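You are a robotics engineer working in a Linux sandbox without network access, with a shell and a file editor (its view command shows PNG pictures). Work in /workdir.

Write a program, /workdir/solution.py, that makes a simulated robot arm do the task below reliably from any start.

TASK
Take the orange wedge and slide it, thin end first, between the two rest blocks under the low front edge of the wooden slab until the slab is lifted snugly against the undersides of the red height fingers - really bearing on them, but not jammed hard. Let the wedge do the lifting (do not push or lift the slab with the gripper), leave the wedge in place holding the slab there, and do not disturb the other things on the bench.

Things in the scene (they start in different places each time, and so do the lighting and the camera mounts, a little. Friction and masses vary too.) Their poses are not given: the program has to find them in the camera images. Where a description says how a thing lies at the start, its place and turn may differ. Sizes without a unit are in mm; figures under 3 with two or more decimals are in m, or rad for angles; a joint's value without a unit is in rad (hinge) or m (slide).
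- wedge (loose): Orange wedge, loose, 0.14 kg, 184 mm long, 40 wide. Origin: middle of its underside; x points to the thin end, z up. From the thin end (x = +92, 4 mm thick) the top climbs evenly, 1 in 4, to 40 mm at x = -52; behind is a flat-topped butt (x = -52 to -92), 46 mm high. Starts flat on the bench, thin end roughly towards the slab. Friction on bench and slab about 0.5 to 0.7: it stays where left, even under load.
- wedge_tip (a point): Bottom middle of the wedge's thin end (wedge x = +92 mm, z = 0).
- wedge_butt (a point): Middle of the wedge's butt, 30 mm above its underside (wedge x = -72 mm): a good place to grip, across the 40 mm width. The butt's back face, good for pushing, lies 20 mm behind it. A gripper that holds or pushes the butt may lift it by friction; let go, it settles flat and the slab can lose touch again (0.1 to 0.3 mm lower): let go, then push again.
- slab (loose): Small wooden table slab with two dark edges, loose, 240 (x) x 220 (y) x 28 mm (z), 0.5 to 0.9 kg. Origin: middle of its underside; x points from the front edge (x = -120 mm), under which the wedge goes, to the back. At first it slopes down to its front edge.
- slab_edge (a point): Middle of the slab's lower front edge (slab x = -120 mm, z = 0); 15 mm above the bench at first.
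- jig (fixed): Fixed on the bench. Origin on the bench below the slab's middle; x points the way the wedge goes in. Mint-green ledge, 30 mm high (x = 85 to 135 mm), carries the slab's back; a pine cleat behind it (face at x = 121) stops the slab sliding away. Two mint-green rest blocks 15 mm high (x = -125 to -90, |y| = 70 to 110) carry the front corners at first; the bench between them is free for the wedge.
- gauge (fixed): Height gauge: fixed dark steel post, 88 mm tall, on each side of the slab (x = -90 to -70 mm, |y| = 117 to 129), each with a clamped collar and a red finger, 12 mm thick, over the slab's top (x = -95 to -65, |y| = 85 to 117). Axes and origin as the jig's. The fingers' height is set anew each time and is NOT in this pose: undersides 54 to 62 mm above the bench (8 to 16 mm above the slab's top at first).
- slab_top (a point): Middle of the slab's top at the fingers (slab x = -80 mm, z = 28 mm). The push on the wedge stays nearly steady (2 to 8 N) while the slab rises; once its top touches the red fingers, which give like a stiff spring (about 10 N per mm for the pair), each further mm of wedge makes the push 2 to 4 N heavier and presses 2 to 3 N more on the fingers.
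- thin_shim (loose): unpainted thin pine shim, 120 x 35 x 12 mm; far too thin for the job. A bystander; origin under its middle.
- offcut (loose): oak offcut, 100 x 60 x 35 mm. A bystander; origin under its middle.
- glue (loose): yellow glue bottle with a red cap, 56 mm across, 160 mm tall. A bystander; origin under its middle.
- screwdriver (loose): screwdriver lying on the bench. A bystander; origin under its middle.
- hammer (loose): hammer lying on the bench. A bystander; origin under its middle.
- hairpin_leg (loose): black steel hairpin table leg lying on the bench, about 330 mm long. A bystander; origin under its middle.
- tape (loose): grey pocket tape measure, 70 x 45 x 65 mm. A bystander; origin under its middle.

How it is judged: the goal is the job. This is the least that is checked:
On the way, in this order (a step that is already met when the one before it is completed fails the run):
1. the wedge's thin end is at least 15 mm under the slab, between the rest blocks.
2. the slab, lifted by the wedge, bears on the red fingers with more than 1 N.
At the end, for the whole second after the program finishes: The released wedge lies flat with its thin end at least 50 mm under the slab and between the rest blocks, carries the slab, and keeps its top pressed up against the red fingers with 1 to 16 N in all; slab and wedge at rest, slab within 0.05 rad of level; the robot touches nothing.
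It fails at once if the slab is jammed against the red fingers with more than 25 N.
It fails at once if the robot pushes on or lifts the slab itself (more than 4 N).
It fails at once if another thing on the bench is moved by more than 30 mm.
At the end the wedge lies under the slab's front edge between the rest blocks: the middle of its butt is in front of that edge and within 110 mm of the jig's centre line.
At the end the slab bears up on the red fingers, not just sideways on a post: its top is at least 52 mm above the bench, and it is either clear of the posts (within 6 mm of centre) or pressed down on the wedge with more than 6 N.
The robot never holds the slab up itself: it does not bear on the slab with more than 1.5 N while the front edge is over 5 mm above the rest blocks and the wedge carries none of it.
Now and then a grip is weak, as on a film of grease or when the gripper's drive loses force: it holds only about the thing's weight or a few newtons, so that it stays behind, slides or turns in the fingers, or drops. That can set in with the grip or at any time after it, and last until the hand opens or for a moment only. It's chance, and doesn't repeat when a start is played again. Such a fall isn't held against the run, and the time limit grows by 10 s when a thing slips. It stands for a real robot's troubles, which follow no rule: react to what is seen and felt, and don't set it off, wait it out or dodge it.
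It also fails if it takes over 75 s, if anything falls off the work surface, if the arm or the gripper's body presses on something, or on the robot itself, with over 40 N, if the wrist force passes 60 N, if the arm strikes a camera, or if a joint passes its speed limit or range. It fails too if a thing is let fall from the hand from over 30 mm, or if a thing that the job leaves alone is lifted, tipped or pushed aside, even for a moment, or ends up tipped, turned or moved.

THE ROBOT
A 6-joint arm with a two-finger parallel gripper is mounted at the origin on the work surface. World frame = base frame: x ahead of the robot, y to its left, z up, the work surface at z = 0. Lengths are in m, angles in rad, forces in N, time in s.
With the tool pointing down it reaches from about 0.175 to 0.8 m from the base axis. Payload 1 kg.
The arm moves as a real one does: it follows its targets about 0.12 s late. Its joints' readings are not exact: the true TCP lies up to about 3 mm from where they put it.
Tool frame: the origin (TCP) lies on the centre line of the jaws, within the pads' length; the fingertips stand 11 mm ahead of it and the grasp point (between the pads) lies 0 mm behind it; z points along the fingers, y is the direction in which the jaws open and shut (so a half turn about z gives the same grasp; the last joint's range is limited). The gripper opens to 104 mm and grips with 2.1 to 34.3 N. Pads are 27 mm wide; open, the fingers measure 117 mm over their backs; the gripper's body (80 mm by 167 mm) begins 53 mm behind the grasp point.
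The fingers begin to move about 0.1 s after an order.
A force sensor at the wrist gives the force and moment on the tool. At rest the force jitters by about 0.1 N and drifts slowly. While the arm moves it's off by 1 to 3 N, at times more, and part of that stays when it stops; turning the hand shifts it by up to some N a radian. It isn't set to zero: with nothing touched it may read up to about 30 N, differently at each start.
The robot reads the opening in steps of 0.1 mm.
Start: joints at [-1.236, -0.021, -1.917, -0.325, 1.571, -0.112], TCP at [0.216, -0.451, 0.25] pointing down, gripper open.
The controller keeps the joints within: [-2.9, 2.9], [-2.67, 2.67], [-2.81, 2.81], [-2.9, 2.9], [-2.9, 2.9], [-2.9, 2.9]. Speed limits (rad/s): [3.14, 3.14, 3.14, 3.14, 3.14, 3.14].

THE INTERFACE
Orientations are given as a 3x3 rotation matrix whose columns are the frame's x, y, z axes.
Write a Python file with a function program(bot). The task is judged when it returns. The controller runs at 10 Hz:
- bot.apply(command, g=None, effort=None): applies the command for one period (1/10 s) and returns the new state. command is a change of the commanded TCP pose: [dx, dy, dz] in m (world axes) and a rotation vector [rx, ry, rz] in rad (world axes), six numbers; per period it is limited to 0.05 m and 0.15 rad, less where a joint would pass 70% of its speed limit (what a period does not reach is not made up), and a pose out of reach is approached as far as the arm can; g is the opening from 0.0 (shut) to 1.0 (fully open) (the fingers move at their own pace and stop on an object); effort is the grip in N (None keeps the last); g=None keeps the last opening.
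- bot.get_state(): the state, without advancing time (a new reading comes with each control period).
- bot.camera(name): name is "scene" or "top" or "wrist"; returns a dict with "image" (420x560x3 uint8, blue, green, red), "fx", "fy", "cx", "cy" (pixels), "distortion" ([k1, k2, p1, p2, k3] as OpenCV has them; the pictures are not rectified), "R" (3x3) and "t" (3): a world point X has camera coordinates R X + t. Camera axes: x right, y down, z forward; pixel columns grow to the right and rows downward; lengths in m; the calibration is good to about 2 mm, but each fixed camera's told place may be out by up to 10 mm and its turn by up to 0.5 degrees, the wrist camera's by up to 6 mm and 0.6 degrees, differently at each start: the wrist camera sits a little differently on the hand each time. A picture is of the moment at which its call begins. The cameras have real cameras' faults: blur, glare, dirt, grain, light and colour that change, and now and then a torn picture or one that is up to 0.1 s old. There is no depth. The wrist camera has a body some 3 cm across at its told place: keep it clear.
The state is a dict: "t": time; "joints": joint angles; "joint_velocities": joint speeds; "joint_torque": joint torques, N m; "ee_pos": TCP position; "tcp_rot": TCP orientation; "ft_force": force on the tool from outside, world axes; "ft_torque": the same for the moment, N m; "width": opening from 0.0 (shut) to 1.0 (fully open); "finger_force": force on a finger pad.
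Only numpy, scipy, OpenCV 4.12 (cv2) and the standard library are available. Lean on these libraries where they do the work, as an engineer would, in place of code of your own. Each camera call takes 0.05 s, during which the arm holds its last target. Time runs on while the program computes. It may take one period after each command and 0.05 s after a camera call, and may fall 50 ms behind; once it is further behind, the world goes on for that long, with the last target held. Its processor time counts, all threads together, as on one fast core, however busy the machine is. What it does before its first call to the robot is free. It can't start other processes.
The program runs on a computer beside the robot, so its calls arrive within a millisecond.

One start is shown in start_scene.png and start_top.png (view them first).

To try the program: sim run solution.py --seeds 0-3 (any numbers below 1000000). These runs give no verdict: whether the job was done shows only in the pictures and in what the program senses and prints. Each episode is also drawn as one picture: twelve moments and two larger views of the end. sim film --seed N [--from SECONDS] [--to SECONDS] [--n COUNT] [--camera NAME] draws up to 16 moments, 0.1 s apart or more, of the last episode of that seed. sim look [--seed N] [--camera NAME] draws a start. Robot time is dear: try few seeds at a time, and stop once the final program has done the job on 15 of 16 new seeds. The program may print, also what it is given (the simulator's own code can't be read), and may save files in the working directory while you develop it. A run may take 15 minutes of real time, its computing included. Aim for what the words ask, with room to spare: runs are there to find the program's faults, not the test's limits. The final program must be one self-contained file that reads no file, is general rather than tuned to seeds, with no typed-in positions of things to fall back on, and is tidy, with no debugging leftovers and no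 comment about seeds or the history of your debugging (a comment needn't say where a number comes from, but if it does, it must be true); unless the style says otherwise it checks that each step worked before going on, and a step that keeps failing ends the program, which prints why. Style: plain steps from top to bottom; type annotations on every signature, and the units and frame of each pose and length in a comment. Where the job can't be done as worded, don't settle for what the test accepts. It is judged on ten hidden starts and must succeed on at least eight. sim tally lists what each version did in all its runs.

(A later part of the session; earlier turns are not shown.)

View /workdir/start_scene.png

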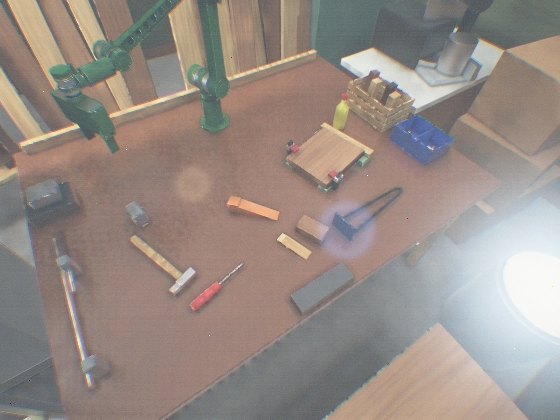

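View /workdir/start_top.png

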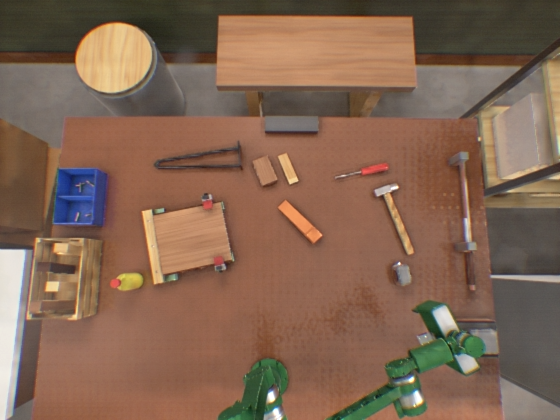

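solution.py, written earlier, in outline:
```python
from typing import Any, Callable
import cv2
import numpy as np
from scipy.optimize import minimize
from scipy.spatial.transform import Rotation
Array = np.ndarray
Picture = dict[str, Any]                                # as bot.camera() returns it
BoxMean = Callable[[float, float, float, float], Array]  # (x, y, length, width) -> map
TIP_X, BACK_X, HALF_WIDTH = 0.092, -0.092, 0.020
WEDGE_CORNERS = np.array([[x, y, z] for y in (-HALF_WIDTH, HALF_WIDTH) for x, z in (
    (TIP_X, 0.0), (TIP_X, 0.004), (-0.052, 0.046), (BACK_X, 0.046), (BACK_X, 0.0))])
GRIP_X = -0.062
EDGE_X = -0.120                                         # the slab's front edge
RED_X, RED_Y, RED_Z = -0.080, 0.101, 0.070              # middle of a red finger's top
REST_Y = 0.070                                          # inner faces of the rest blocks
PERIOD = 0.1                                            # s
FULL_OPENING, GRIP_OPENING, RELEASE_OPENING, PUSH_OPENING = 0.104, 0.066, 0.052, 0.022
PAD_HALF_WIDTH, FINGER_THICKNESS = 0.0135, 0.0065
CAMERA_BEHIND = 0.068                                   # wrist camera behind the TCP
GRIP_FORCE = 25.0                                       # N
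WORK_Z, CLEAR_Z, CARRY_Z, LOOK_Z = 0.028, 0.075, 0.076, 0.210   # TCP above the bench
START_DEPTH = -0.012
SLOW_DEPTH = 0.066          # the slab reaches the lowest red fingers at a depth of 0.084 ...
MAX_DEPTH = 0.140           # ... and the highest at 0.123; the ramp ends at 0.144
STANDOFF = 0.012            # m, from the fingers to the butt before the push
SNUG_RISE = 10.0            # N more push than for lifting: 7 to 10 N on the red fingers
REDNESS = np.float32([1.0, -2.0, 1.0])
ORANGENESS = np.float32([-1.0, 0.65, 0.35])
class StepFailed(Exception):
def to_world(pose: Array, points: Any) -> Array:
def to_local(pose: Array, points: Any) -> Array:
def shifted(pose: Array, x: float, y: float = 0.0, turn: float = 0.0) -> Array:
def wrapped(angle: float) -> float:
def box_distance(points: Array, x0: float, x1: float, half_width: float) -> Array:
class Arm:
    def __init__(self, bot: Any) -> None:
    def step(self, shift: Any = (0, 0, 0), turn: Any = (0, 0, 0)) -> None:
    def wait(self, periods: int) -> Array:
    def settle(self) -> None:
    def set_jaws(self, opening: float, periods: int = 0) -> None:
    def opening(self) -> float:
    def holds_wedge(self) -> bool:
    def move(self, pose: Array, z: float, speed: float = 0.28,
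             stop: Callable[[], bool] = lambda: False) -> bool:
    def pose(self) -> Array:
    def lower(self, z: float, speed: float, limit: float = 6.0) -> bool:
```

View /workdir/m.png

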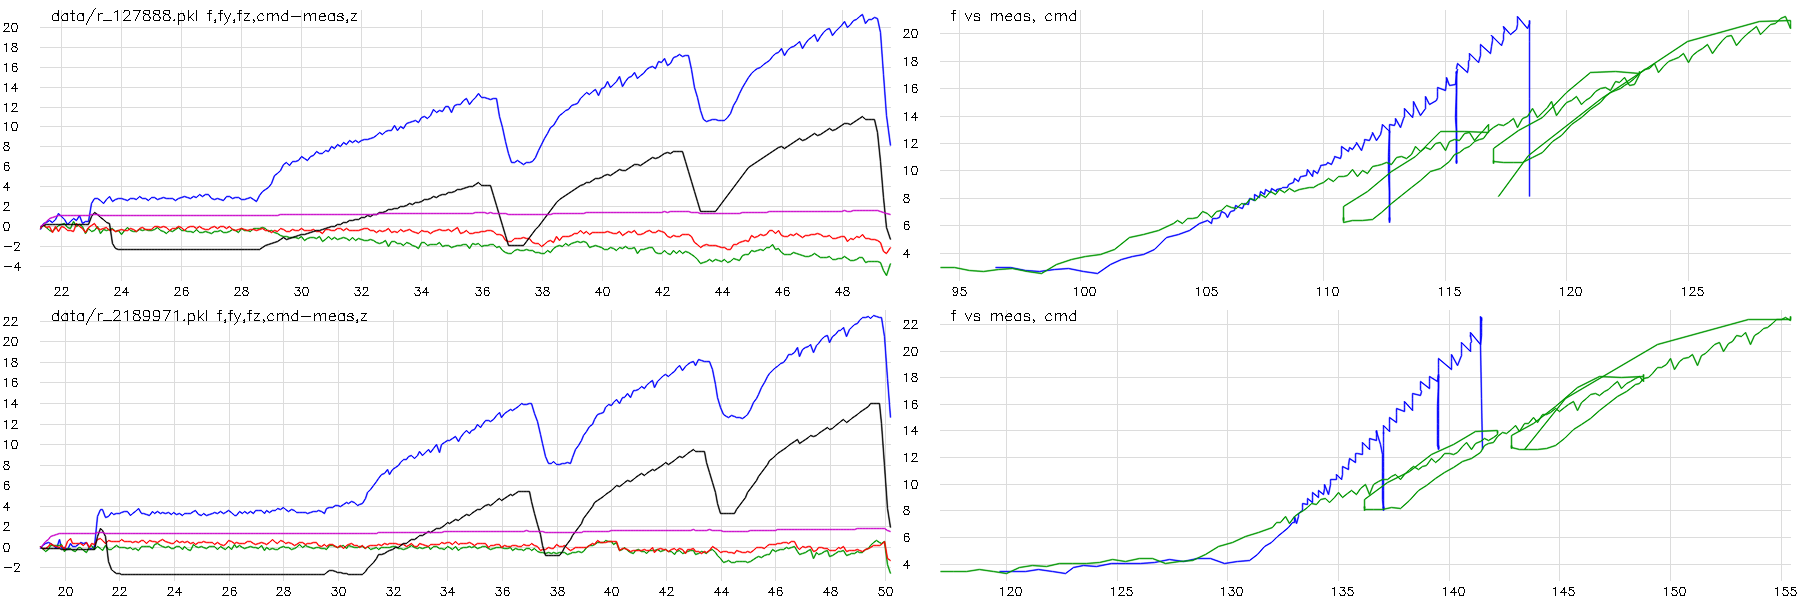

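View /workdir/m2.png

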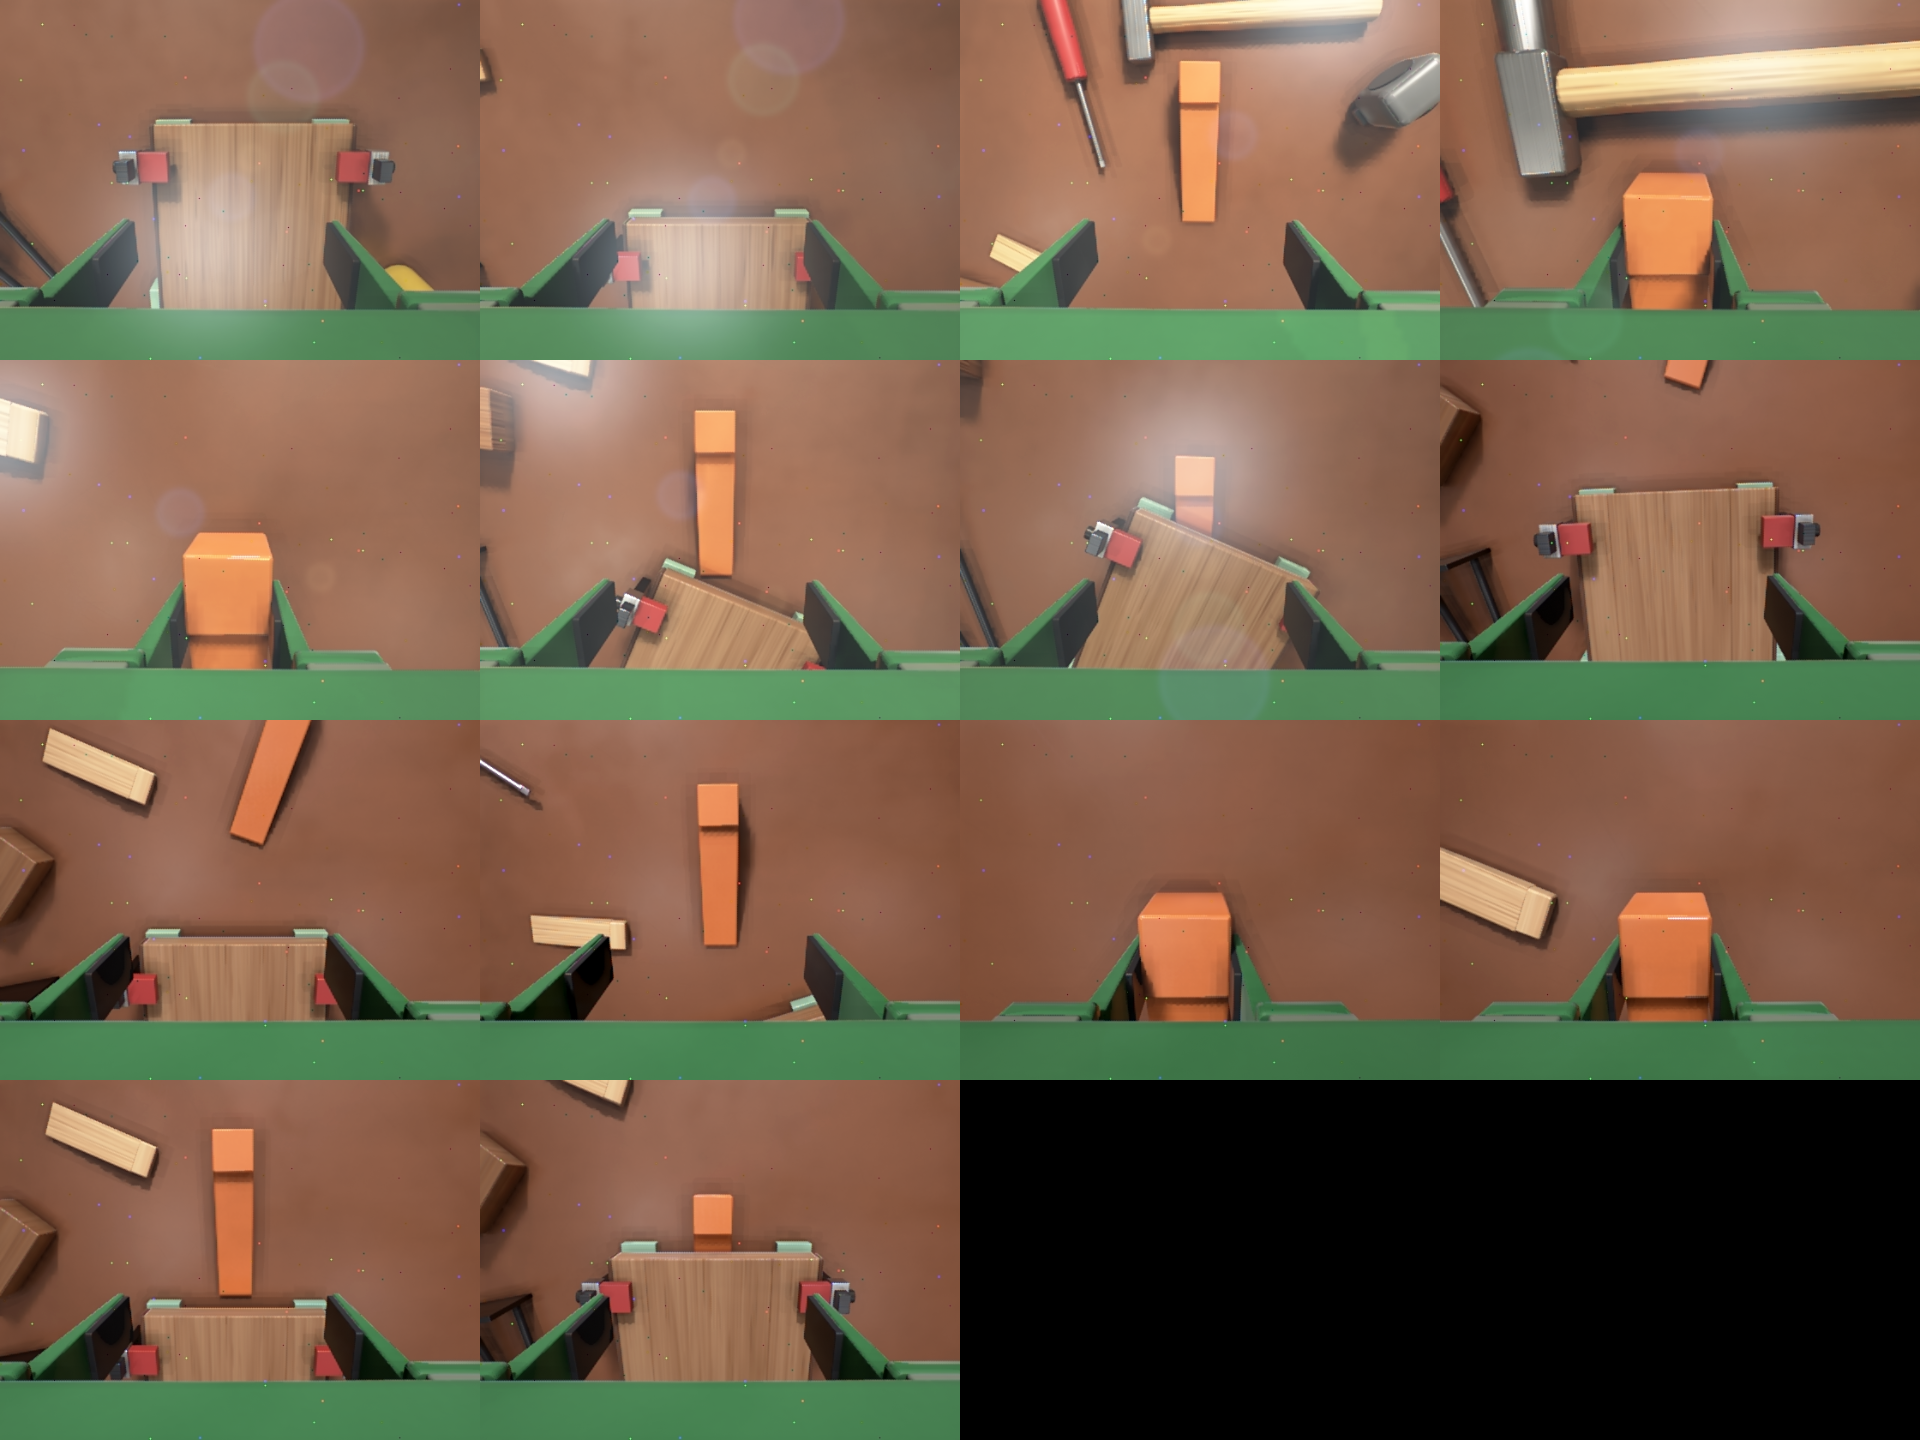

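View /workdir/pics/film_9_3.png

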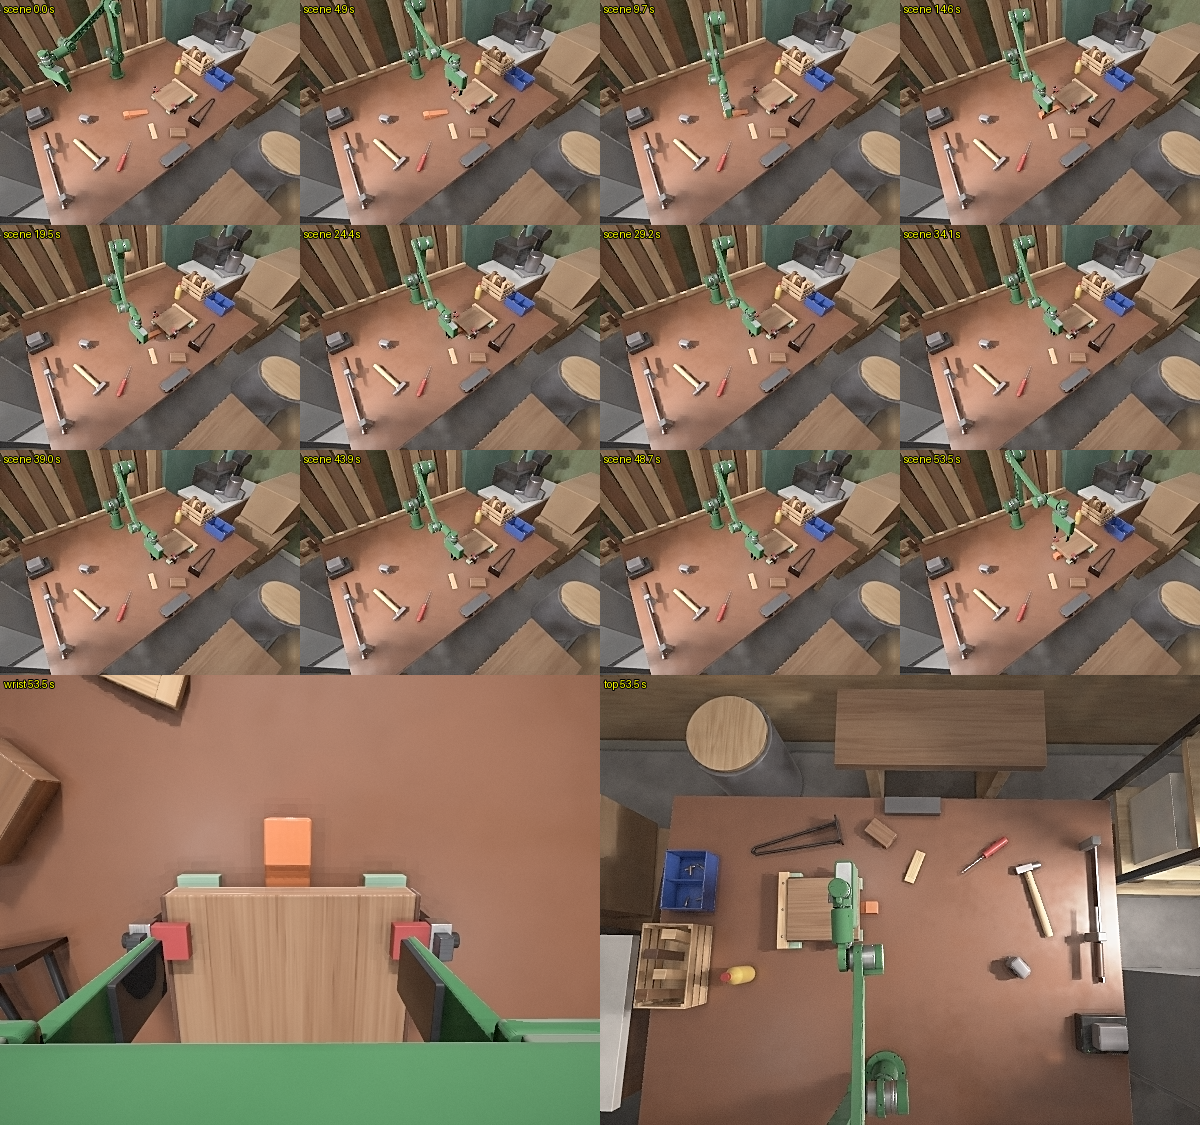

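```bash
cd /workdir; cat > solution.py <<'E'
"""Slide the orange wedge under the slab until the slab bears on the red fingers.

1. Find the jig and the wedge with the fixed cameras; measure them with the wrist camera.
2. Choose a lane between the rest blocks that keeps clear of the other things.
3. Carry the wedge to the mouth of the lane and let go of it.
4. Push its butt with the fingertips until the push has grown by SNUG_RISE; let go, push again.

Lengths are in m, angles in rad, forces in N. A "pose" is (x, y, heading) on the bench, in
the world frame unless a comment says otherwise; heights z are above the bench. The hand
always points down; its heading is that of the wedge it works on, the wrist camera behind.
"""
from typing import Any, Callable

import cv2
import numpy as np
from scipy.optimize import minimize
from scipy.spatial.transform import Rotation

Array = np.ndarray
Picture = dict[str, Any]                                 # as bot.camera() returns it
BoxMean = Callable[[float, float, float, float], Array]  # (x, y, length, width; m) -> map

# The wedge; m, wedge frame.
TIP_X, BACK_X, HALF_WIDTH = 0.092, -0.092, 0.020
GRIP_X = -0.062
WEDGE_CORNERS = np.array([[x, y, z] for y in (-HALF_WIDTH, HALF_WIDTH) for x, z in (
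    (TIP_X, 0.0), (TIP_X, 0.004), (-0.052, 0.046), (BACK_X, 0.046), (BACK_X, 0.0))])

# The jig; m, jig frame.
EDGE_X = -0.120                                          # the slab's front edge
RED_X, RED_Y, RED_Z = -0.080, 0.101, 0.070               # middle of a red finger's top
REST_CORNERS = np.array([[x, y] for x in (-0.125, -0.090) for y in (-0.070, 0.070)])

# The hand; m, hand frame.
FULL_OPENING, GRIP_OPENING, RELEASE_OPENING, PUSH_OPENING = 0.104, 0.066, 0.052, 0.022
PAD_HALF_WIDTH, FINGER_THICKNESS = 0.0135, 0.0065
CAMERA_BEHIND = 0.068                                    # wrist camera behind the TCP
WORK_Z, CARRY_Z, CLEAR_Z, LOOK_Z = 0.030, 0.078, 0.085, 0.210   # TCP heights, world
FIRM_GRIP, LIGHT_GRIP = 25.0, 4.0                        # N
PERIOD = 0.1                                             # s
BODY_ROW = 315                  # the gripper's body hides the wrist picture's rows below this

# The push. A "depth" is how far the wedge's tip is under the slab; m, lane frame.
START_DEPTH = -0.012
LIFTING_DEPTH = 0.056           # the wedge picks up the slab at 0.044
EARLIEST_DEPTH = 0.072          # the slab meets the lowest red fingers at 0.084 ...
MAX_DEPTH = 0.140               # ... and the highest at 0.123; the ramp ends at 0.144
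STANDOFF = 0.012                # m, from the fingers back to the butt before the push
SNUG_RISE = 8.5                 # N more push than for lifting: about 6 to 10 N on the red fingers
MAX_LIFTING_PUSH = 11.0         # N

ATTEMPTS = 4

# Colour weights (blue, green, red) under which a thing stands out from the bench.
REDNESS = np.float32([1.0, -2.0, 1.0])
ORANGENESS = np.float32([-1.0, 0.65, 0.35])


class StepFailed(Exception):
    """A step did not work; the message says why."""


# ---------------------------------------------------------------- geometry

def to_world(pose: Array, points: Any) -> Array:
    """Points (..., 2 or 3; m) in the frame of `pose` -> the frame `pose` is given in."""
    points = np.array(points, float)
    c, s = np.cos(pose[2]), np.sin(pose[2])
    points[..., :2] = points[..., :2] @ np.array([[c, s], [-s, c]]) + pose[:2]
    return points


def to_local(pose: Array, points: Any) -> Array:
    """The inverse of to_world."""
    points = np.array(points, float)
    c, s = np.cos(pose[2]), np.sin(pose[2])
    points[..., :2] = (points[..., :2] - pose[:2]) @ np.array([[c, -s], [s, c]])
    return points


def shifted(pose: Array, x: float, y: float = 0.0, turn: float = 0.0) -> Array:
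    """The pose at (x, y) m and `turn` rad in the frame of `pose`."""
    return np.append(to_world(pose, [x, y]), pose[2] + turn)


def wrapped(angle: float) -> float:
    """The same angle within +-pi rad."""
    return (angle + np.pi) % (2 * np.pi) - np.pi


def agree(a: Array, b: Array, distance: float, angle: float) -> bool:
    """Whether two poses are within `distance` m and `angle` rad of each other."""
    return np.linalg.norm(a[:2] - b[:2]) < distance and abs(wrapped(a[2] - b[2])) < angle


def box_distance(points: Array, x0: float, x1: float, half_width: float) -> Array:
    """Distance (m; negative inside) of points from the box x0..x1, |y| < half_width."""
    dx = np.maximum(x0 - points[..., 0], points[..., 0] - x1)
    dy = np.abs(points[..., 1]) - half_width
    return np.hypot(np.maximum(dx, 0), np.maximum(dy, 0)) + np.minimum(np.maximum(dx, dy), 0)


def grid(xs: Array, ys: Array, z: float) -> Array:
    """A level grid of points (len(ys), len(xs), 3); m, in the frame of xs and ys."""
    x, y = np.meshgrid(xs, ys)
    return np.stack([x, y, np.full_like(x, z)], -1)


# ---------------------------------------------------------------- the arm

class Arm:
    """Moves the downward-pointing hand and keeps track of its commanded pose."""

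    def __init__(self, bot: Any) -> None:
        self.bot = bot
        self.settle()

    def step(self, shift: Array, turn: Any = (0.0, 0.0, 0.0)) -> None:
        """One control period; shift (m) and turn (rotation vector, rad) in world axes."""
        self.state = self.bot.apply(np.concatenate([shift, turn]))
        self.position = self.position + shift            # commanded TCP; m, world
        self.rotation = Rotation.from_rotvec(turn) * self.rotation

    def wait(self, periods: int) -> Array:
        """Hold still; returns the mean wrist force (N, world axes) of the later half."""
        forces = []
        for _ in range(periods):
            self.state = self.bot.apply(np.zeros(6))
            forces.append(self.state["ft_force"])
        return np.mean(forces[periods // 2:], axis=0)

    def settle(self) -> None:
        """Come to rest in free space, where the measured pose is the commanded one."""
        self.wait(4)
        self.position = np.array(self.state["ee_pos"])
        self.rotation = Rotation.from_matrix(self.state["tcp_rot"])

    def pose(self) -> Array:
        """The hand's commanded pose."""
        x_axis = self.rotation.as_matrix()[:, 0]
        return np.append(self.position[:2], np.arctan2(-x_axis[1], -x_axis[0]))

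    def set_jaws(self, opening: float, force: float = FIRM_GRIP) -> None:
        """Order an opening (m) and a grip (N)."""
        self.state = self.bot.apply(np.zeros(6), g=opening / FULL_OPENING, effort=force)

    def opening(self) -> float:
        """The measured opening, m."""
        return self.state["width"] * FULL_OPENING

    def move(self, pose: Array, z: float, speed: float = 0.28,
             stop: Callable[[], bool] | None = None) -> bool:
        """Take the TCP straight to `pose` at height z (m), at a mean `speed` (m/s) or less.

        Returns False if `stop` ended the move early."""
        c, s = np.cos(pose[2]), np.sin(pose[2])
        goal = Rotation.from_matrix([[-c, -s, 0], [-s, c, 0], [0, 0, -1]])
        turn = (goal * self.rotation.inv()).as_rotvec()
        shift = np.append(pose[:2], z) - self.position
        length = np.linalg.norm(shift)
        seconds = max(length / speed, np.linalg.norm(turn) / 0.9, 2.0 * np.sqrt(length), PERIOD)
        phase = np.linspace(0, 1, int(np.ceil(seconds / PERIOD)) + 1)
        for share in np.diff(phase ** 2 * (3 - 2 * phase)):
            self.step(shift * share, turn * share)
            if stop is not None and stop():
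                return False
        return True

    def lower(self, z: float, speed: float, limit: float) -> bool:
        """Go straight down to z (m) at `speed` (m/s); False if `limit` N from below stopped it."""
        free = self.wait(2)[2]
        return self.move(self.pose(), z, speed, lambda: self.state["ft_force"][2] - free > limit)


# ---------------------------------------------------------------- pictures

def take_picture(bot: Any, camera: str, frames: int = 3) -> Picture:
    """The median of several frames, which takes out grain and torn or stale ones."""
    shots = [bot.camera(camera) for _ in range(frames)]
    image = np.median([shot["image"] for shot in shots], axis=0).astype(np.uint8)
    return {**shots[-1], "image": image}


def can_look_at(pose: Array) -> bool:
    """Whether the hand can look down on `pose`, within reach and the last joint's range."""
    x, y, heading = shifted(pose, CAMERA_BEHIND)
    return 0.2 < np.hypot(x, y) < 0.78 and abs(wrapped(np.arctan2(y, x) - heading + np.pi)) < 2.85


def look_at(arm: Arm, pose: Array) -> Picture:
    """A wrist picture taken from straight above `pose`, with the jaws wide open."""
    if arm.position[2] < LOOK_Z - 0.05:
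        arm.move(arm.pose(), max(CLEAR_Z, arm.position[2]))
        arm.set_jaws(FULL_OPENING)
    arm.move(shifted(pose, CAMERA_BEHIND), LOOK_Z)
    arm.settle()
    return take_picture(arm.bot, "wrist")


def project(picture: Picture, points: Array) -> Array:
    """Points (..., 3; m, world) -> pixels (..., 2)."""
    seen = points @ np.transpose(picture["R"]) + picture["t"]
    x, y = np.moveaxis(np.clip(seen[..., :2] / seen[..., 2:], -1.1, 1.1), -1, 0)
    k1, k2, p1, p2, k3 = picture["distortion"]
    r2 = x * x + y * y
    gain = 1 + r2 * (k1 + r2 * (k2 + r2 * k3))
    u = x * gain + 2 * p1 * x * y + p2 * (r2 + 2 * x * x)
    v = y * gain + 2 * p2 * x * y + p1 * (r2 + 2 * y * y)
    return np.stack([picture["fx"] * u + picture["cx"], picture["fy"] * v + picture["cy"]], -1)


def sample(image: Array, pixels: Array) -> Array:
    """The image's values at pixels (rows, columns, 2)."""
    return cv2.remap(image, pixels.astype(np.float32), None, cv2.INTER_LINEAR,
                     borderMode=cv2.BORDER_REPLICATE)


def outline(picture: Picture, corners: Array) -> Array:
    """The outline, in pixels, of a convex thing with these corners (m, world)."""
    pixels = project(picture, corners)
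    return pixels[cv2.convexHull(pixels.astype(np.float32), returnPoints=False)[:, 0]]


def search(picture: Picture, colour: Array, z: float, score: Callable[[BoxMean], Array],
           centre: Array, reach: float, turn: float) -> list[Array]:
    """The three best poses of a template within `reach` m and `turn` rad of the pose `centre`.

    `score` rates all places at once, from the mean colour in boxes that are given in the
    thing's own frame and lie at height z (m)."""
    cell = 0.004                                         # m
    ticks = np.arange(-reach - 0.2, reach + 0.2, cell)   # m, frame of `centre`
    points = grid(ticks, ticks, z)
    plan = sample(picture["image"] @ colour, project(picture, to_world(centre, points)))
    in_reach = (np.hypot(points[..., 0], points[..., 1]) < reach).astype(np.uint8)
    found = []
    for angle in np.arange(-turn, turn + 1e-6, np.radians(5)):
        spin = cv2.getRotationMatrix2D((-ticks[0] / cell,) * 2, np.degrees(angle), 1)
        turned = cv2.warpAffine(plan, spin, plan.shape, borderMode=cv2.BORDER_REPLICATE)

        def mean(x: float, y: float, length: float, width: float) -> Array:
            box = cv2.blur(turned, (int(length / cell) | 1, int(width / cell) | 1))
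            return np.roll(box, (-round(y / cell), -round(x / cell)), (0, 1))

        scores = score(mean)
        for _ in range(3):
            _, best, _, (i, j) = cv2.minMaxLoc(scores, in_reach)
            found.append((best, shifted(shifted(centre, 0, 0, angle), ticks[i], ticks[j])))
            cv2.circle(scores, (i, j), 20, -1e3, -1)
    poses = []
    for _, pose in sorted(found, key=lambda item: -item[0]):
        if all(np.linalg.norm(pose[:2] - other[:2]) > 0.08 for other in poses):
            poses.append(pose)
    return poses[:3]


def red_fingers_score(mean: BoxMean) -> Array:
    """The two red fingers; in REDNESS, m, frame midway between them."""
    return np.minimum(*[mean(0, y, 0.028, 0.028) - mean(0, y, 0.06, 0.06) for y in (-RED_Y, RED_Y)])


def jig_score(mean: BoxMean) -> Array:
    """Two red fingers, and at the back the ledge's ends and the cleat; in REDNESS, m, jig frame."""
    fingers = [mean(RED_X, y, 0.02, 0.02)
               - np.maximum(mean(RED_X - 0.03, y, 0.012, 0.02), mean(RED_X + 0.03, y, 0.012, 0.02))
               for y in (-RED_Y, RED_Y)]
    back = [mean(0.090, -0.120, 0.03, 0.02), mean(0.090, 0.120, 0.03, 0.02),
            mean(0.130, -0.060, 0.02, 0.09), mean(0.130, 0.060, 0.02, 0.09)]
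    bench = mean(-0.20, 0, 0.10, 0.26)
    return np.minimum(np.min(fingers, 0), 70) + np.clip(2 * (bench - np.max(back, 0)), -60, 60)


def wedge_score(mean: BoxMean) -> Array:
    """A bar of the wedge's size that stands out on all sides; in ORANGENESS, m, wedge frame."""
    steps = [mean(x, 0, 0.056, 0.028) - mean(x, y, 0.056, 0.012)
             for x in (-0.06, 0.0, 0.06) for y in (-0.032, 0.032)]
    steps += [mean(end * 0.076, 0, 0.02, 0.028) - mean(end * 0.104, 0, 0.012, 0.028)
              for end in (-1, 1)]
    return np.min(steps, 0) + 0.5 * np.mean(steps, 0)


def fit_outline(picture: Picture, colour: Array, corners: Array, guess: Array,
                last_row: float = np.inf) -> tuple[Array, float]:
    """Refine the pose of a convex thing (corners in m, its own frame) that is rich in `colour`.

    Returns the pose and the share of the outline, down to `last_row`, that shows an edge."""
    channel = picture["image"] @ colour

    def contrast(image: Array, pose: Array, gap: float) -> tuple[Array, Array]:
        starts = outline(picture, to_world(pose, corners))
        sides = np.roll(starts, -1, 0) - starts
        lengths = np.linalg.norm(sides, axis=1, keepdims=True) + 1e-9
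        inward = (sides[:, ::-1] * (-1, 1) / lengths)[:, None] * gap
        on_edge = starts[:, None] + sides[:, None] * np.linspace(0.04, 0.96, 16)[:, None]
        weights = np.minimum(lengths, 80) * (on_edge[..., 1] < last_row)
        steps = sample(image, on_edge + inward) - sample(image, on_edge - inward)
        return steps, weights / max(weights.sum(), 1.0)

    pose = guess
    for gap in (6.0, 2.0):                               # pixels, coarse then fine
        smooth = cv2.GaussianBlur(channel, (0, 0), gap / 2)

        def cost(trial: Array) -> float:
            steps, weights = contrast(smooth, trial, gap)
            return -np.sum(weights * np.arcsinh(steps / 15))

        simplex = pose + np.vstack([np.zeros(3), np.diag([0.0007, 0.0007, 0.006]) * gap])
        pose = minimize(cost, pose, method="Nelder-Mead", options={
            "initial_simplex": simplex, "xatol": 2e-4, "fatol": 1e-3, "maxfev": 120}).x
    steps, weights = contrast(smooth, pose, 3.0)
    return pose, float(np.sum(weights * (steps > 8)))


# ---------------------------------------------------------------- step 1: find the jig and the wedge

def fit_jig(picture: Picture, rough: Array) -> Array | None:
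    """The jig's pose from a wrist picture, or None if it is not near the pose `rough`."""
    middle = search(picture, REDNESS, RED_Z, red_fingers_score, shifted(rough, RED_X), 0.05, 0.17)[0]
    finger = np.array([[x, y, z] for x in (-0.015, 0.015) for y in (-0.016, 0.016)
                       for z in (RED_Z - 0.012, RED_Z)])                 # m, a red finger's frame
    (right, right_fit), (left, left_fit) = (
        fit_outline(picture, REDNESS, finger, shifted(middle, 0, y)) for y in (-RED_Y, RED_Y))
    across = (left - right)[:2]
    jig = shifted(np.append((left + right)[:2] / 2, np.arctan2(-across[0], across[1])), -RED_X)

    # The mint rest blocks, which show in front of the slab, tell front from back.
    strips = grid(np.arange(-0.145, -0.112, 0.001), np.array([-0.1, -0.09, -0.08, 0.08, 0.09, 0.1]), 0.015)
    profile = sample(picture["image"] @ REDNESS, project(picture, to_world(jig, strips))).mean(0)
    seen = (min(left_fit, right_fit) > 0.6 and abs(np.linalg.norm(across) - 2 * RED_Y) < 0.015
            and profile[:8].mean() - profile.min() > 15)
    return jig if seen else None


def locate_jig(arm: Arm, overviews: list[Picture]) -> Array:
    """The jig's pose: the fixed cameras propose, the wrist camera checks and measures."""
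    workspace = np.array([0.45, 0.0, 0.0])               # pose in the middle of the arm's reach
    proposals = [search(view, REDNESS, 0.065, jig_score, workspace, 0.48, np.pi) for view in overviews]
    for rough in [pose for rank in zip(*proposals) for pose in rank]:
        viewpoint = shifted(rough, EDGE_X - 0.02)
        if can_look_at(viewpoint):
            jig = fit_jig(look_at(arm, viewpoint), rough)
            if jig is not None:
                return jig
    raise StepFailed("the jig was not found")


def measure_wedge(arm: Arm, rough: Array) -> Array | None:
    """The wedge's pose by the wrist camera, or None if it is not near the pose `rough`."""
    for _ in range(2):
        viewpoint = shifted(rough, -0.04)
        if not can_look_at(viewpoint):
            break
        picture = look_at(arm, viewpoint)
        guess = search(picture, ORANGENESS, 0.025, wedge_score, rough, 0.15, np.radians(85))[0]
        wedge, fit = fit_outline(picture, ORANGENESS, WEDGE_CORNERS, guess)
        if fit > 0.75 and agree(wedge, rough, 0.03, 0.2):
            return wedge
        if fit < 0.5:
            break
        rough = wedge                                    # look again from straight above it
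    return None


def locate_wedge(arm: Arm, overviews: list[Picture], jig: Array) -> Array:
    """The pose of the wedge, which lies in front of the jig with its thin end towards it."""
    proposals = [search(view, ORANGENESS, 0.025, wedge_score, shifted(jig, -0.50), 0.38, np.radians(85))
                 for view in overviews]
    for rough in [pose for rank in zip(*proposals) for pose in rank]:
        wedge = measure_wedge(arm, rough)
        if wedge is not None:
            return wedge
    raise StepFailed("the wedge was not found lying flat in front of the slab")


# ---------------------------------------------------------------- step 2: choose the lane

def find_bystanders(pictures: list[Picture], jig: Array, wedge: Array) -> tuple[Array, Array]:
    """Outlines in front of the slab, as points (n, 2; m, jig frame).

    Returns those that are surely of things, and those that may be only of shadows. An outline
    must show in every picture: glare and dirt on the lens move with the camera."""
    cell = 0.0015                                        # m
    points = grid(np.arange(-0.375, EDGE_X - 0.016, cell), np.arange(-0.2, 0.2, cell), 0.0)
    things, shadows = np.zeros((2, *points.shape[:2]), bool)
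    in_every_picture = np.ones_like(things)

    def grown(mask: Array, cells: int) -> Array:
        return cv2.dilate(mask.astype(np.uint8), np.ones((2 * cells + 1,) * 2)) > 0

    for picture in pictures:
        pixels = project(picture, to_world(jig, points))
        plan = sample(cv2.medianBlur(picture["image"], 5), pixels)
        level = np.log(cv2.GaussianBlur(plan.astype(np.float32), (0, 0), 1.3) + 8)
        dx, dy = (cv2.Sobel(level, cv2.CV_32F, *order, scale=1000 / 8) for order in ((1, 0), (0, 1)))
        strong = max(30.0, 4.5 * float(np.median(np.hypot(dx, dy))))
        edges = cv2.Canny(dx.astype(np.int16), dy.astype(np.int16), 0.6 * strong, strong,
                          L2gradient=True) > 0
        in_every_picture &= grown(edges, 5)

        # The wedge will be gone from where it lies.
        off_wedge = np.full(picture["image"].shape[:2], 255, np.uint8)
        cv2.fillConvexPoly(off_wedge, outline(picture, to_world(wedge, WEDGE_CORNERS)).astype(np.int32), 0)
        from_wedge = sample(cv2.distanceTransform(off_wedge, cv2.DIST_L2, 3), pixels)   # pixels
        edges &= from_wedge > 8

        # A thing is brighter than the bench or of another colour; a shadow is only darker.
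        ratio = level - np.log(cv2.medianBlur(plan, 101).astype(np.float32) + 8)
        unlike_bench = (ratio[..., 1:].max(-1) > 0.07) | (np.ptp(ratio, axis=-1) > 0.35)
        things |= edges & grown(unlike_bench & (from_wedge > 8), 2)
        shadows |= edges & (from_wedge > 45) & (points[..., 0] < EDGE_X - 0.05)   # not wedge's or slab's

    def long_outlines(mask: Array) -> Array:
        _, labels, stats, _ = cv2.connectedComponentsWithStats(mask.astype(np.uint8))
        extent = np.hypot(stats[:, cv2.CC_STAT_WIDTH], stats[:, cv2.CC_STAT_HEIGHT]) * cell
        return points[mask & (extent[labels] > 0.025)][:, :2]

    return long_outlines(things & in_every_picture), long_outlines(shadows & in_every_picture)


def lane_clearance(lane: Array, points: Array) -> float:
    """How far (m) the wedge and the fingers stay from `points` (m, same frame as `lane`)."""
    points = to_local(lane, points)
    behind = START_DEPTH - TIP_X + BACK_X - STANDOFF - 2 * PAD_HALF_WIDTH    # m, lane frame
    grip = START_DEPTH - TIP_X + GRIP_X                                      # m, lane frame
    track = box_distance(points, behind, MAX_DEPTH, HALF_WIDTH)
    jaws = box_distance(points, grip - PAD_HALF_WIDTH, grip + PAD_HALF_WIDTH,
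                        RELEASE_OPENING / 2 + FINGER_THICKNESS)
    return float(np.minimum(track, jaws).min(initial=1.0))


def choose_lane(jig: Array, things: Array, shadows: Array) -> Array:
    """The straightest, most central line for the wedge that keeps clear of other things.

    Takes what find_bystanders gives. Returns the lane frame: the pose of the wedge's tip
    at the moment its leading corner passes under the slab's edge."""
    things = np.vstack([things, REST_CORNERS])
    options = []
    for offset in np.linspace(-0.045, 0.045, 19):        # m along the slab's edge, jig frame
        for turn in np.radians(np.arange(-24, 25, 3)):
            if abs(offset + MAX_DEPTH * np.sin(turn)) > 0.045:      # the tip stays near the middle
                continue
            lane = shifted(np.array([EDGE_X, offset, turn]), -HALF_WIDTH * abs(np.tan(turn)))
            clearance = lane_clearance(lane, things)
            merit = (min(clearance, 0.018) + 0.3 * min(lane_clearance(lane, shadows), 0.012)
                     - 0.08 * abs(offset) - 0.015 * abs(turn))
            options.append((merit, clearance, lane))
    _, clearance, lane = max(options, key=lambda option: option[0])
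    if clearance < 0.002:
        raise StepFailed("other things block every way in between the rest blocks")
    print(f"Lane: {lane[1] * 1000:.0f} mm off centre, turned {lane[2]:.2f} rad, "
          f"{clearance * 1000:.0f} mm clear.")
    return shifted(jig, *lane)


# ---------------------------------------------------------------- step 3: place the wedge

def see_held_wedge(arm: Arm) -> Array | None:
    """Where the wrist camera sees the wedge's gripped point (x, y; m, hand frame), if it does."""
    picture = take_picture(arm.bot, "wrist")
    hand = arm.pose()
    corners = WEDGE_CORNERS + (0, 0, arm.position[2] - WORK_Z)
    wedge, fit = fit_outline(picture, ORANGENESS, corners, shifted(hand, -GRIP_X), BODY_ROW)
    return to_local(hand, to_world(wedge, [GRIP_X, 0])) if fit > 0.7 else None


def set_down(arm: Arm) -> None:
    """Lower the held wedge until the bench carries it."""
    if arm.lower(WORK_Z + 0.008, 0.05, 4.0):
        arm.lower(WORK_Z - 0.003, 0.015, 3.0)
    if arm.position[2] > WORK_Z + 0.004:
        print("The wedge touched down early; easing the grip to let it lie flat.")
        arm.set_jaws(0.0, LIGHT_GRIP)
        arm.wait(2)
        arm.lower(WORK_Z, 0.03, 10.0)
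    arm.wait(2)


def carry_to_lane(arm: Arm, wedge: Array, jig: Array, lane: Array) -> bool:
    """Grip the wedge, set it down at the mouth of the lane and let go; False if that failed."""
    def dropped() -> bool:
        return arm.opening() < 2 * HALF_WIDTH - 0.008

    arm.set_jaws(GRIP_OPENING)
    arm.move(shifted(wedge, GRIP_X), CLEAR_Z)
    if not arm.lower(WORK_Z, 0.06, 6.0):
        print("The fingers met something on the way down to the wedge.")
        return False
    arm.set_jaws(0.0)
    arm.wait(6)
    if abs(arm.opening() - 2 * HALF_WIDTH) > 0.004:
        print(f"The jaws closed to {arm.opening() * 1000:.0f} mm, not on the wedge.")
        arm.set_jaws(GRIP_OPENING)
        arm.wait(4)
        return False

    # The jaws have centred the wedge, so any sideways offset seen now is the camera's own.
    gripped = see_held_wedge(arm)
    camera_offset = 0.0 if gripped is None else np.clip(gripped[1], -0.008, 0.008)   # m, hand frame
    mouth = shifted(lane, START_DEPTH - TIP_X + GRIP_X, -camera_offset)

    # Draw the tip back from the slab's edge, if it is there, before lifting.
    tip_x = to_local(jig, to_world(wedge, [[TIP_X, -HALF_WIDTH], [TIP_X, HALF_WIDTH]]))[:, 0].max()
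    overlap = tip_x - (EDGE_X + START_DEPTH)             # m, jig frame
    if overlap > 0:
        arm.move(shifted(arm.pose(), -overlap), WORK_Z, 0.04)
    if not (arm.move(arm.pose(), CARRY_Z, 0.08, dropped) and arm.move(mouth, CARRY_Z, 0.16, dropped)):
        print("The wedge slipped out of the jaws.")
        return False
    arm.wait(2)

    # A wedge that has moved in the jaws must not come down on the slab.
    carried = see_held_wedge(arm)
    if gripped is not None and (carried is None or carried[0] - gripped[0] > 0.003):
        print("The wedge has moved in the jaws.")
        arm.move(shifted(mouth, -0.015), CARRY_Z, 0.08)
    if not dropped():
        set_down(arm)
    if dropped():
        print("The wedge slipped out of the jaws.")
        return False
    arm.set_jaws(RELEASE_OPENING)
    arm.wait(4)
    return True


def place_wedge(arm: Arm, wedge: Array, jig: Array, lane: Array) -> Array:
    """Get the wedge to lie at the mouth of the lane; returns its pose there."""
    for _ in range(ATTEMPTS):
        released = carry_to_lane(arm, wedge, jig, lane)
        expected = shifted(arm.pose(), -GRIP_X)
        wedge = measure_wedge(arm, expected)
        if wedge is None:
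            wedge = locate_wedge(arm, [take_picture(arm.bot, name) for name in ("top", "scene")], jig)
        elif released and agree(wedge, shifted(lane, START_DEPTH - TIP_X), 0.010, 0.05):
            # The jaws tell best where it lies sideways, the camera where it lies lengthwise.
            return shifted(expected, to_local(expected, wedge[:2])[0])
        print("The wedge is not at the mouth of the lane; taking it again.")
    raise StepFailed(f"the wedge was not at the mouth of the lane after {ATTEMPTS} attempts")


# ---------------------------------------------------------------- step 4: push it home

class Pusher:
    """Pushes the wedge's butt along the lane with the fingertips."""

    def __init__(self, arm: Arm, wedge: Array, lane: Array) -> None:
        """Bring the fingers down behind the wedge."""
        self.arm, self.lane = arm, lane
        self.ahead = np.array([np.cos(wedge[2]), np.sin(wedge[2]), 0.0])     # world axes
        arm.set_jaws(PUSH_OPENING)
        arm.move(shifted(wedge, BACK_X - PAD_HALF_WIDTH - STANDOFF), CLEAR_Z)
        if not arm.lower(WORK_Z, 0.06, 6.0):
            arm.move(arm.pose(), CLEAR_Z)
            raise StepFailed("the fingers met something behind the wedge")
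        self.no_load = arm.wait(6)                       # N, world axes

    def depth(self) -> float:
        """The depth (m) of a wedge whose butt touches the fingers."""
        return to_local(self.lane, self.arm.state["ee_pos"])[0] + PAD_HALF_WIDTH - BACK_X + TIP_X

    def force(self) -> float:
        """The push, N."""
        return (self.no_load - self.arm.state["ft_force"]) @ self.ahead

    def advance(self, speed: float) -> None:
        """Push on for one period at `speed` (m/s)."""
        if self.depth() > MAX_DEPTH:
            self.give_up("the wedge went all the way in without the slab meeting the red fingers")
        self.arm.step(self.ahead * speed * PERIOD)

    def let_go(self) -> None:
        """Back off until the fingers are free of the butt, and zero the force there."""
        sprung = (self.arm.position - self.arm.state["ee_pos"]) @ self.ahead     # m, the arm's give
        self.arm.move(shifted(self.arm.pose(), -sprung - 0.005), WORK_Z, 0.025)
        self.no_load = self.arm.wait(6)

    def give_up(self, reason: str) -> None:
        """Let go and end the job."""
        self.let_go()
        raise StepFailed(reason)

    def lift_slab(self) -> float:
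        """Push until the slab touches the red fingers; returns the push (N) that lifting took."""
        lifting = []
        while self.depth() < EARLIEST_DEPTH:
            if self.force() > MAX_LIFTING_PUSH:
                self.give_up(f"the wedge is stuck {self.depth() * 1000:.0f} mm under the slab")
            if self.depth() > LIFTING_DEPTH:
                lifting.append(self.force())
            self.advance(0.03 if self.depth() < LIFTING_DEPTH - 0.015 else 0.008)
        while self.force() < np.median(lifting[-20:]) + 2.5:
            lifting.append(self.force())
            self.advance(0.008)
        return float(np.median(lifting[-20:]))

    def push_up_to(self, target: float) -> float:
        """Push until two readings running reach `target` (N); returns the depth (m)."""
        previous = 0.0
        while min(previous, self.force()) < target:
            previous = self.force()
            self.advance(float(np.clip(0.002 * (target - previous), 0.002, 0.010)))
        return self.depth()


def push_home(arm: Arm, wedge: Array, lane: Array) -> float:
    """Push the wedge in until the slab is snug and stays so; returns the depth (m)."""
    pusher = Pusher(arm, wedge, lane)
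    lifting = pusher.lift_slab()
    depth = pusher.push_up_to(lifting + SNUG_RISE)
    for _ in range(ATTEMPTS):
        pusher.let_go()
        before, depth = depth, pusher.push_up_to(lifting + SNUG_RISE)
        print(f"Push of {pusher.force():.1f} N (lifting took {lifting:.1f} N): depth "
              f"{depth * 1000:.1f} mm, {(depth - before) * 1000:.1f} mm more than before.")
        if depth - before < 0.001:
            break
    else:
        pusher.give_up("the wedge does not stay snug when let go")
    pusher.let_go()
    return depth


def check_wedge(arm: Arm, jig: Array, lane: Array, depth: float) -> None:
    """Rise, and see that the butt lies where a wedge at `depth` (m) in the lane has it."""
    expected = shifted(lane, depth - TIP_X)
    picture = look_at(arm, shifted(expected, GRIP_X))
    slab_top_edge = to_world(jig, [EDGE_X, to_local(jig, lane[:2])[1], 0.06])    # m, world
    wedge, fit = fit_outline(picture, ORANGENESS, WEDGE_CORNERS, expected,
                             project(picture, slab_top_edge)[1] - 12)
    if fit < 0.6 or not agree(shifted(wedge, GRIP_X), shifted(expected, GRIP_X), 0.012, 0.15):
        raise StepFailed("the slab felt snug, but the wedge is not seen where it should be")


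# ---------------------------------------------------------------- the job

def program(bot: Any) -> None:
    """Do the job, or print why it could not be done."""
    try:
        overviews = [take_picture(bot, name) for name in ("top", "scene")]
        arm = Arm(bot)

        jig = locate_jig(arm, overviews)
        viewpoints = ((-0.255, -0.03), (-0.255, 0.03), (-0.285, 0.0))        # m, jig frame
        lane_pictures = [look_at(arm, shifted(jig, x, y)) for x, y in viewpoints]
        wedge = locate_wedge(arm, overviews, jig)

        lane = choose_lane(jig, *find_bystanders(lane_pictures, jig, wedge))

        wedge = place_wedge(arm, wedge, jig, lane)

        depth = push_home(arm, wedge, lane)
        check_wedge(arm, jig, lane, depth)
        print("Done: the wedge holds the slab against the red fingers.")
    except StepFailed as failure:
        print(f"Stopped: {failure}.")
E
python3 - <<'E'
import solution as S,pickle,numpy as np,time
for f,r in(('data/r_127888.pkl',[0.453,0.274,1.309]),('data/r_2189971.pkl',[0.53,0.218,1.609])):
    p=[p for n,t,p in pickle.load(open(f,'rb'))[1] if n=='wrist']
    print(S.fit_jig(p[0],np.array(r)+[.01,.01,.05]), S.fit_jig(p[0],S.shifted(np.array(r),-.16,0,np.pi)))
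t=time.process_time();np.median([p[0]['image'],p[1]['image'],p[2]['image']],axis=0);print(time.process_time()-t)
E
cat solution.py wrap.txt > dev.py; sim run dev.py --seeds 2,1,55,56
```

```text
[0.45124932 0.27483312 1.30831911] None
[0.52974971 0.21792066 1.60871283] None
0.015117015999999817
seed 2: ran (40.78 s, 0.73 s of it while the program computed)
  peaks (forces smoothed over 0.04 s; joint_speed as a share of its limit): {'wrist_N': 15.38, 'joint_speed': 0.51}
  printed:
    Lane: 0 mm off centre, turned 0.00 rad, 50 mm clear.
    Push of 11.6 N (lifting took 2.7 N): depth 99.7 mm, 0.2 mm more than before.
    Done: the wedge holds the slab against the red fingers.
    data/r_106443.pkl
seed 1: ran (44.11 s, 0.76 s of it while the program computed)
  peaks (forces smoothed over 0.04 s; joint_speed as a share of its limit): {'wrist_N': 13.33, 'joint_speed': 0.35}
  printed:
    Lane: 29 mm off centre, turned -0.42 rad, 19 mm clear.
    Push of 12.0 N (lifting took 3.0 N): depth 114.6 mm, 0.9 mm more than before.
    Done: the wedge holds the slab against the red fingers.
    data/r_878253.pkl
seed 55: ran (42.58 s, 0.82 s of it while the program computed)
  peaks (forces smoothed over 0.04 s; joint_speed as a share of its limit): {'wrist_N': 11.61, 'joint_speed': 0.38}
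  printed:
    Lane: -45 mm off centre, turned 0.00 rad, 5 mm clear.
    Push of 11.5 N (lifting took 2.6 N): depth 106.2 mm, 0.6 mm more than before.
    Done: the wedge holds the slab against the red fingers.
    data/r_208529.pkl
seed 56: ran (45.35 s, 0.85 s of it while the program computed)
  peaks (forces smoothed over 0.04 s; joint_speed as a share of its limit): {'wrist_N': 13.03, 'joint_speed': 0.45}
  printed:
    Lane: 0 mm off centre, turned 0.00 rad, 50 mm clear.
    Push of 11.5 N (lifting took 2.5 N): depth 112.8 mm, 0.0 mm more than before.
    Done: the wedge holds the slab against the red fingers.
    data/r_5379362.pkl
seed 1 drawn, picture: /workdir/pics/film_13_1.png
seed 2 drawn, picture: /workdir/pics/film_13_2.png
seed 55 drawn, picture: /workdir/pics/film_13_55.png
seed 56 drawn, picture: /workdir/pics/film_13_56.png
4 run
```

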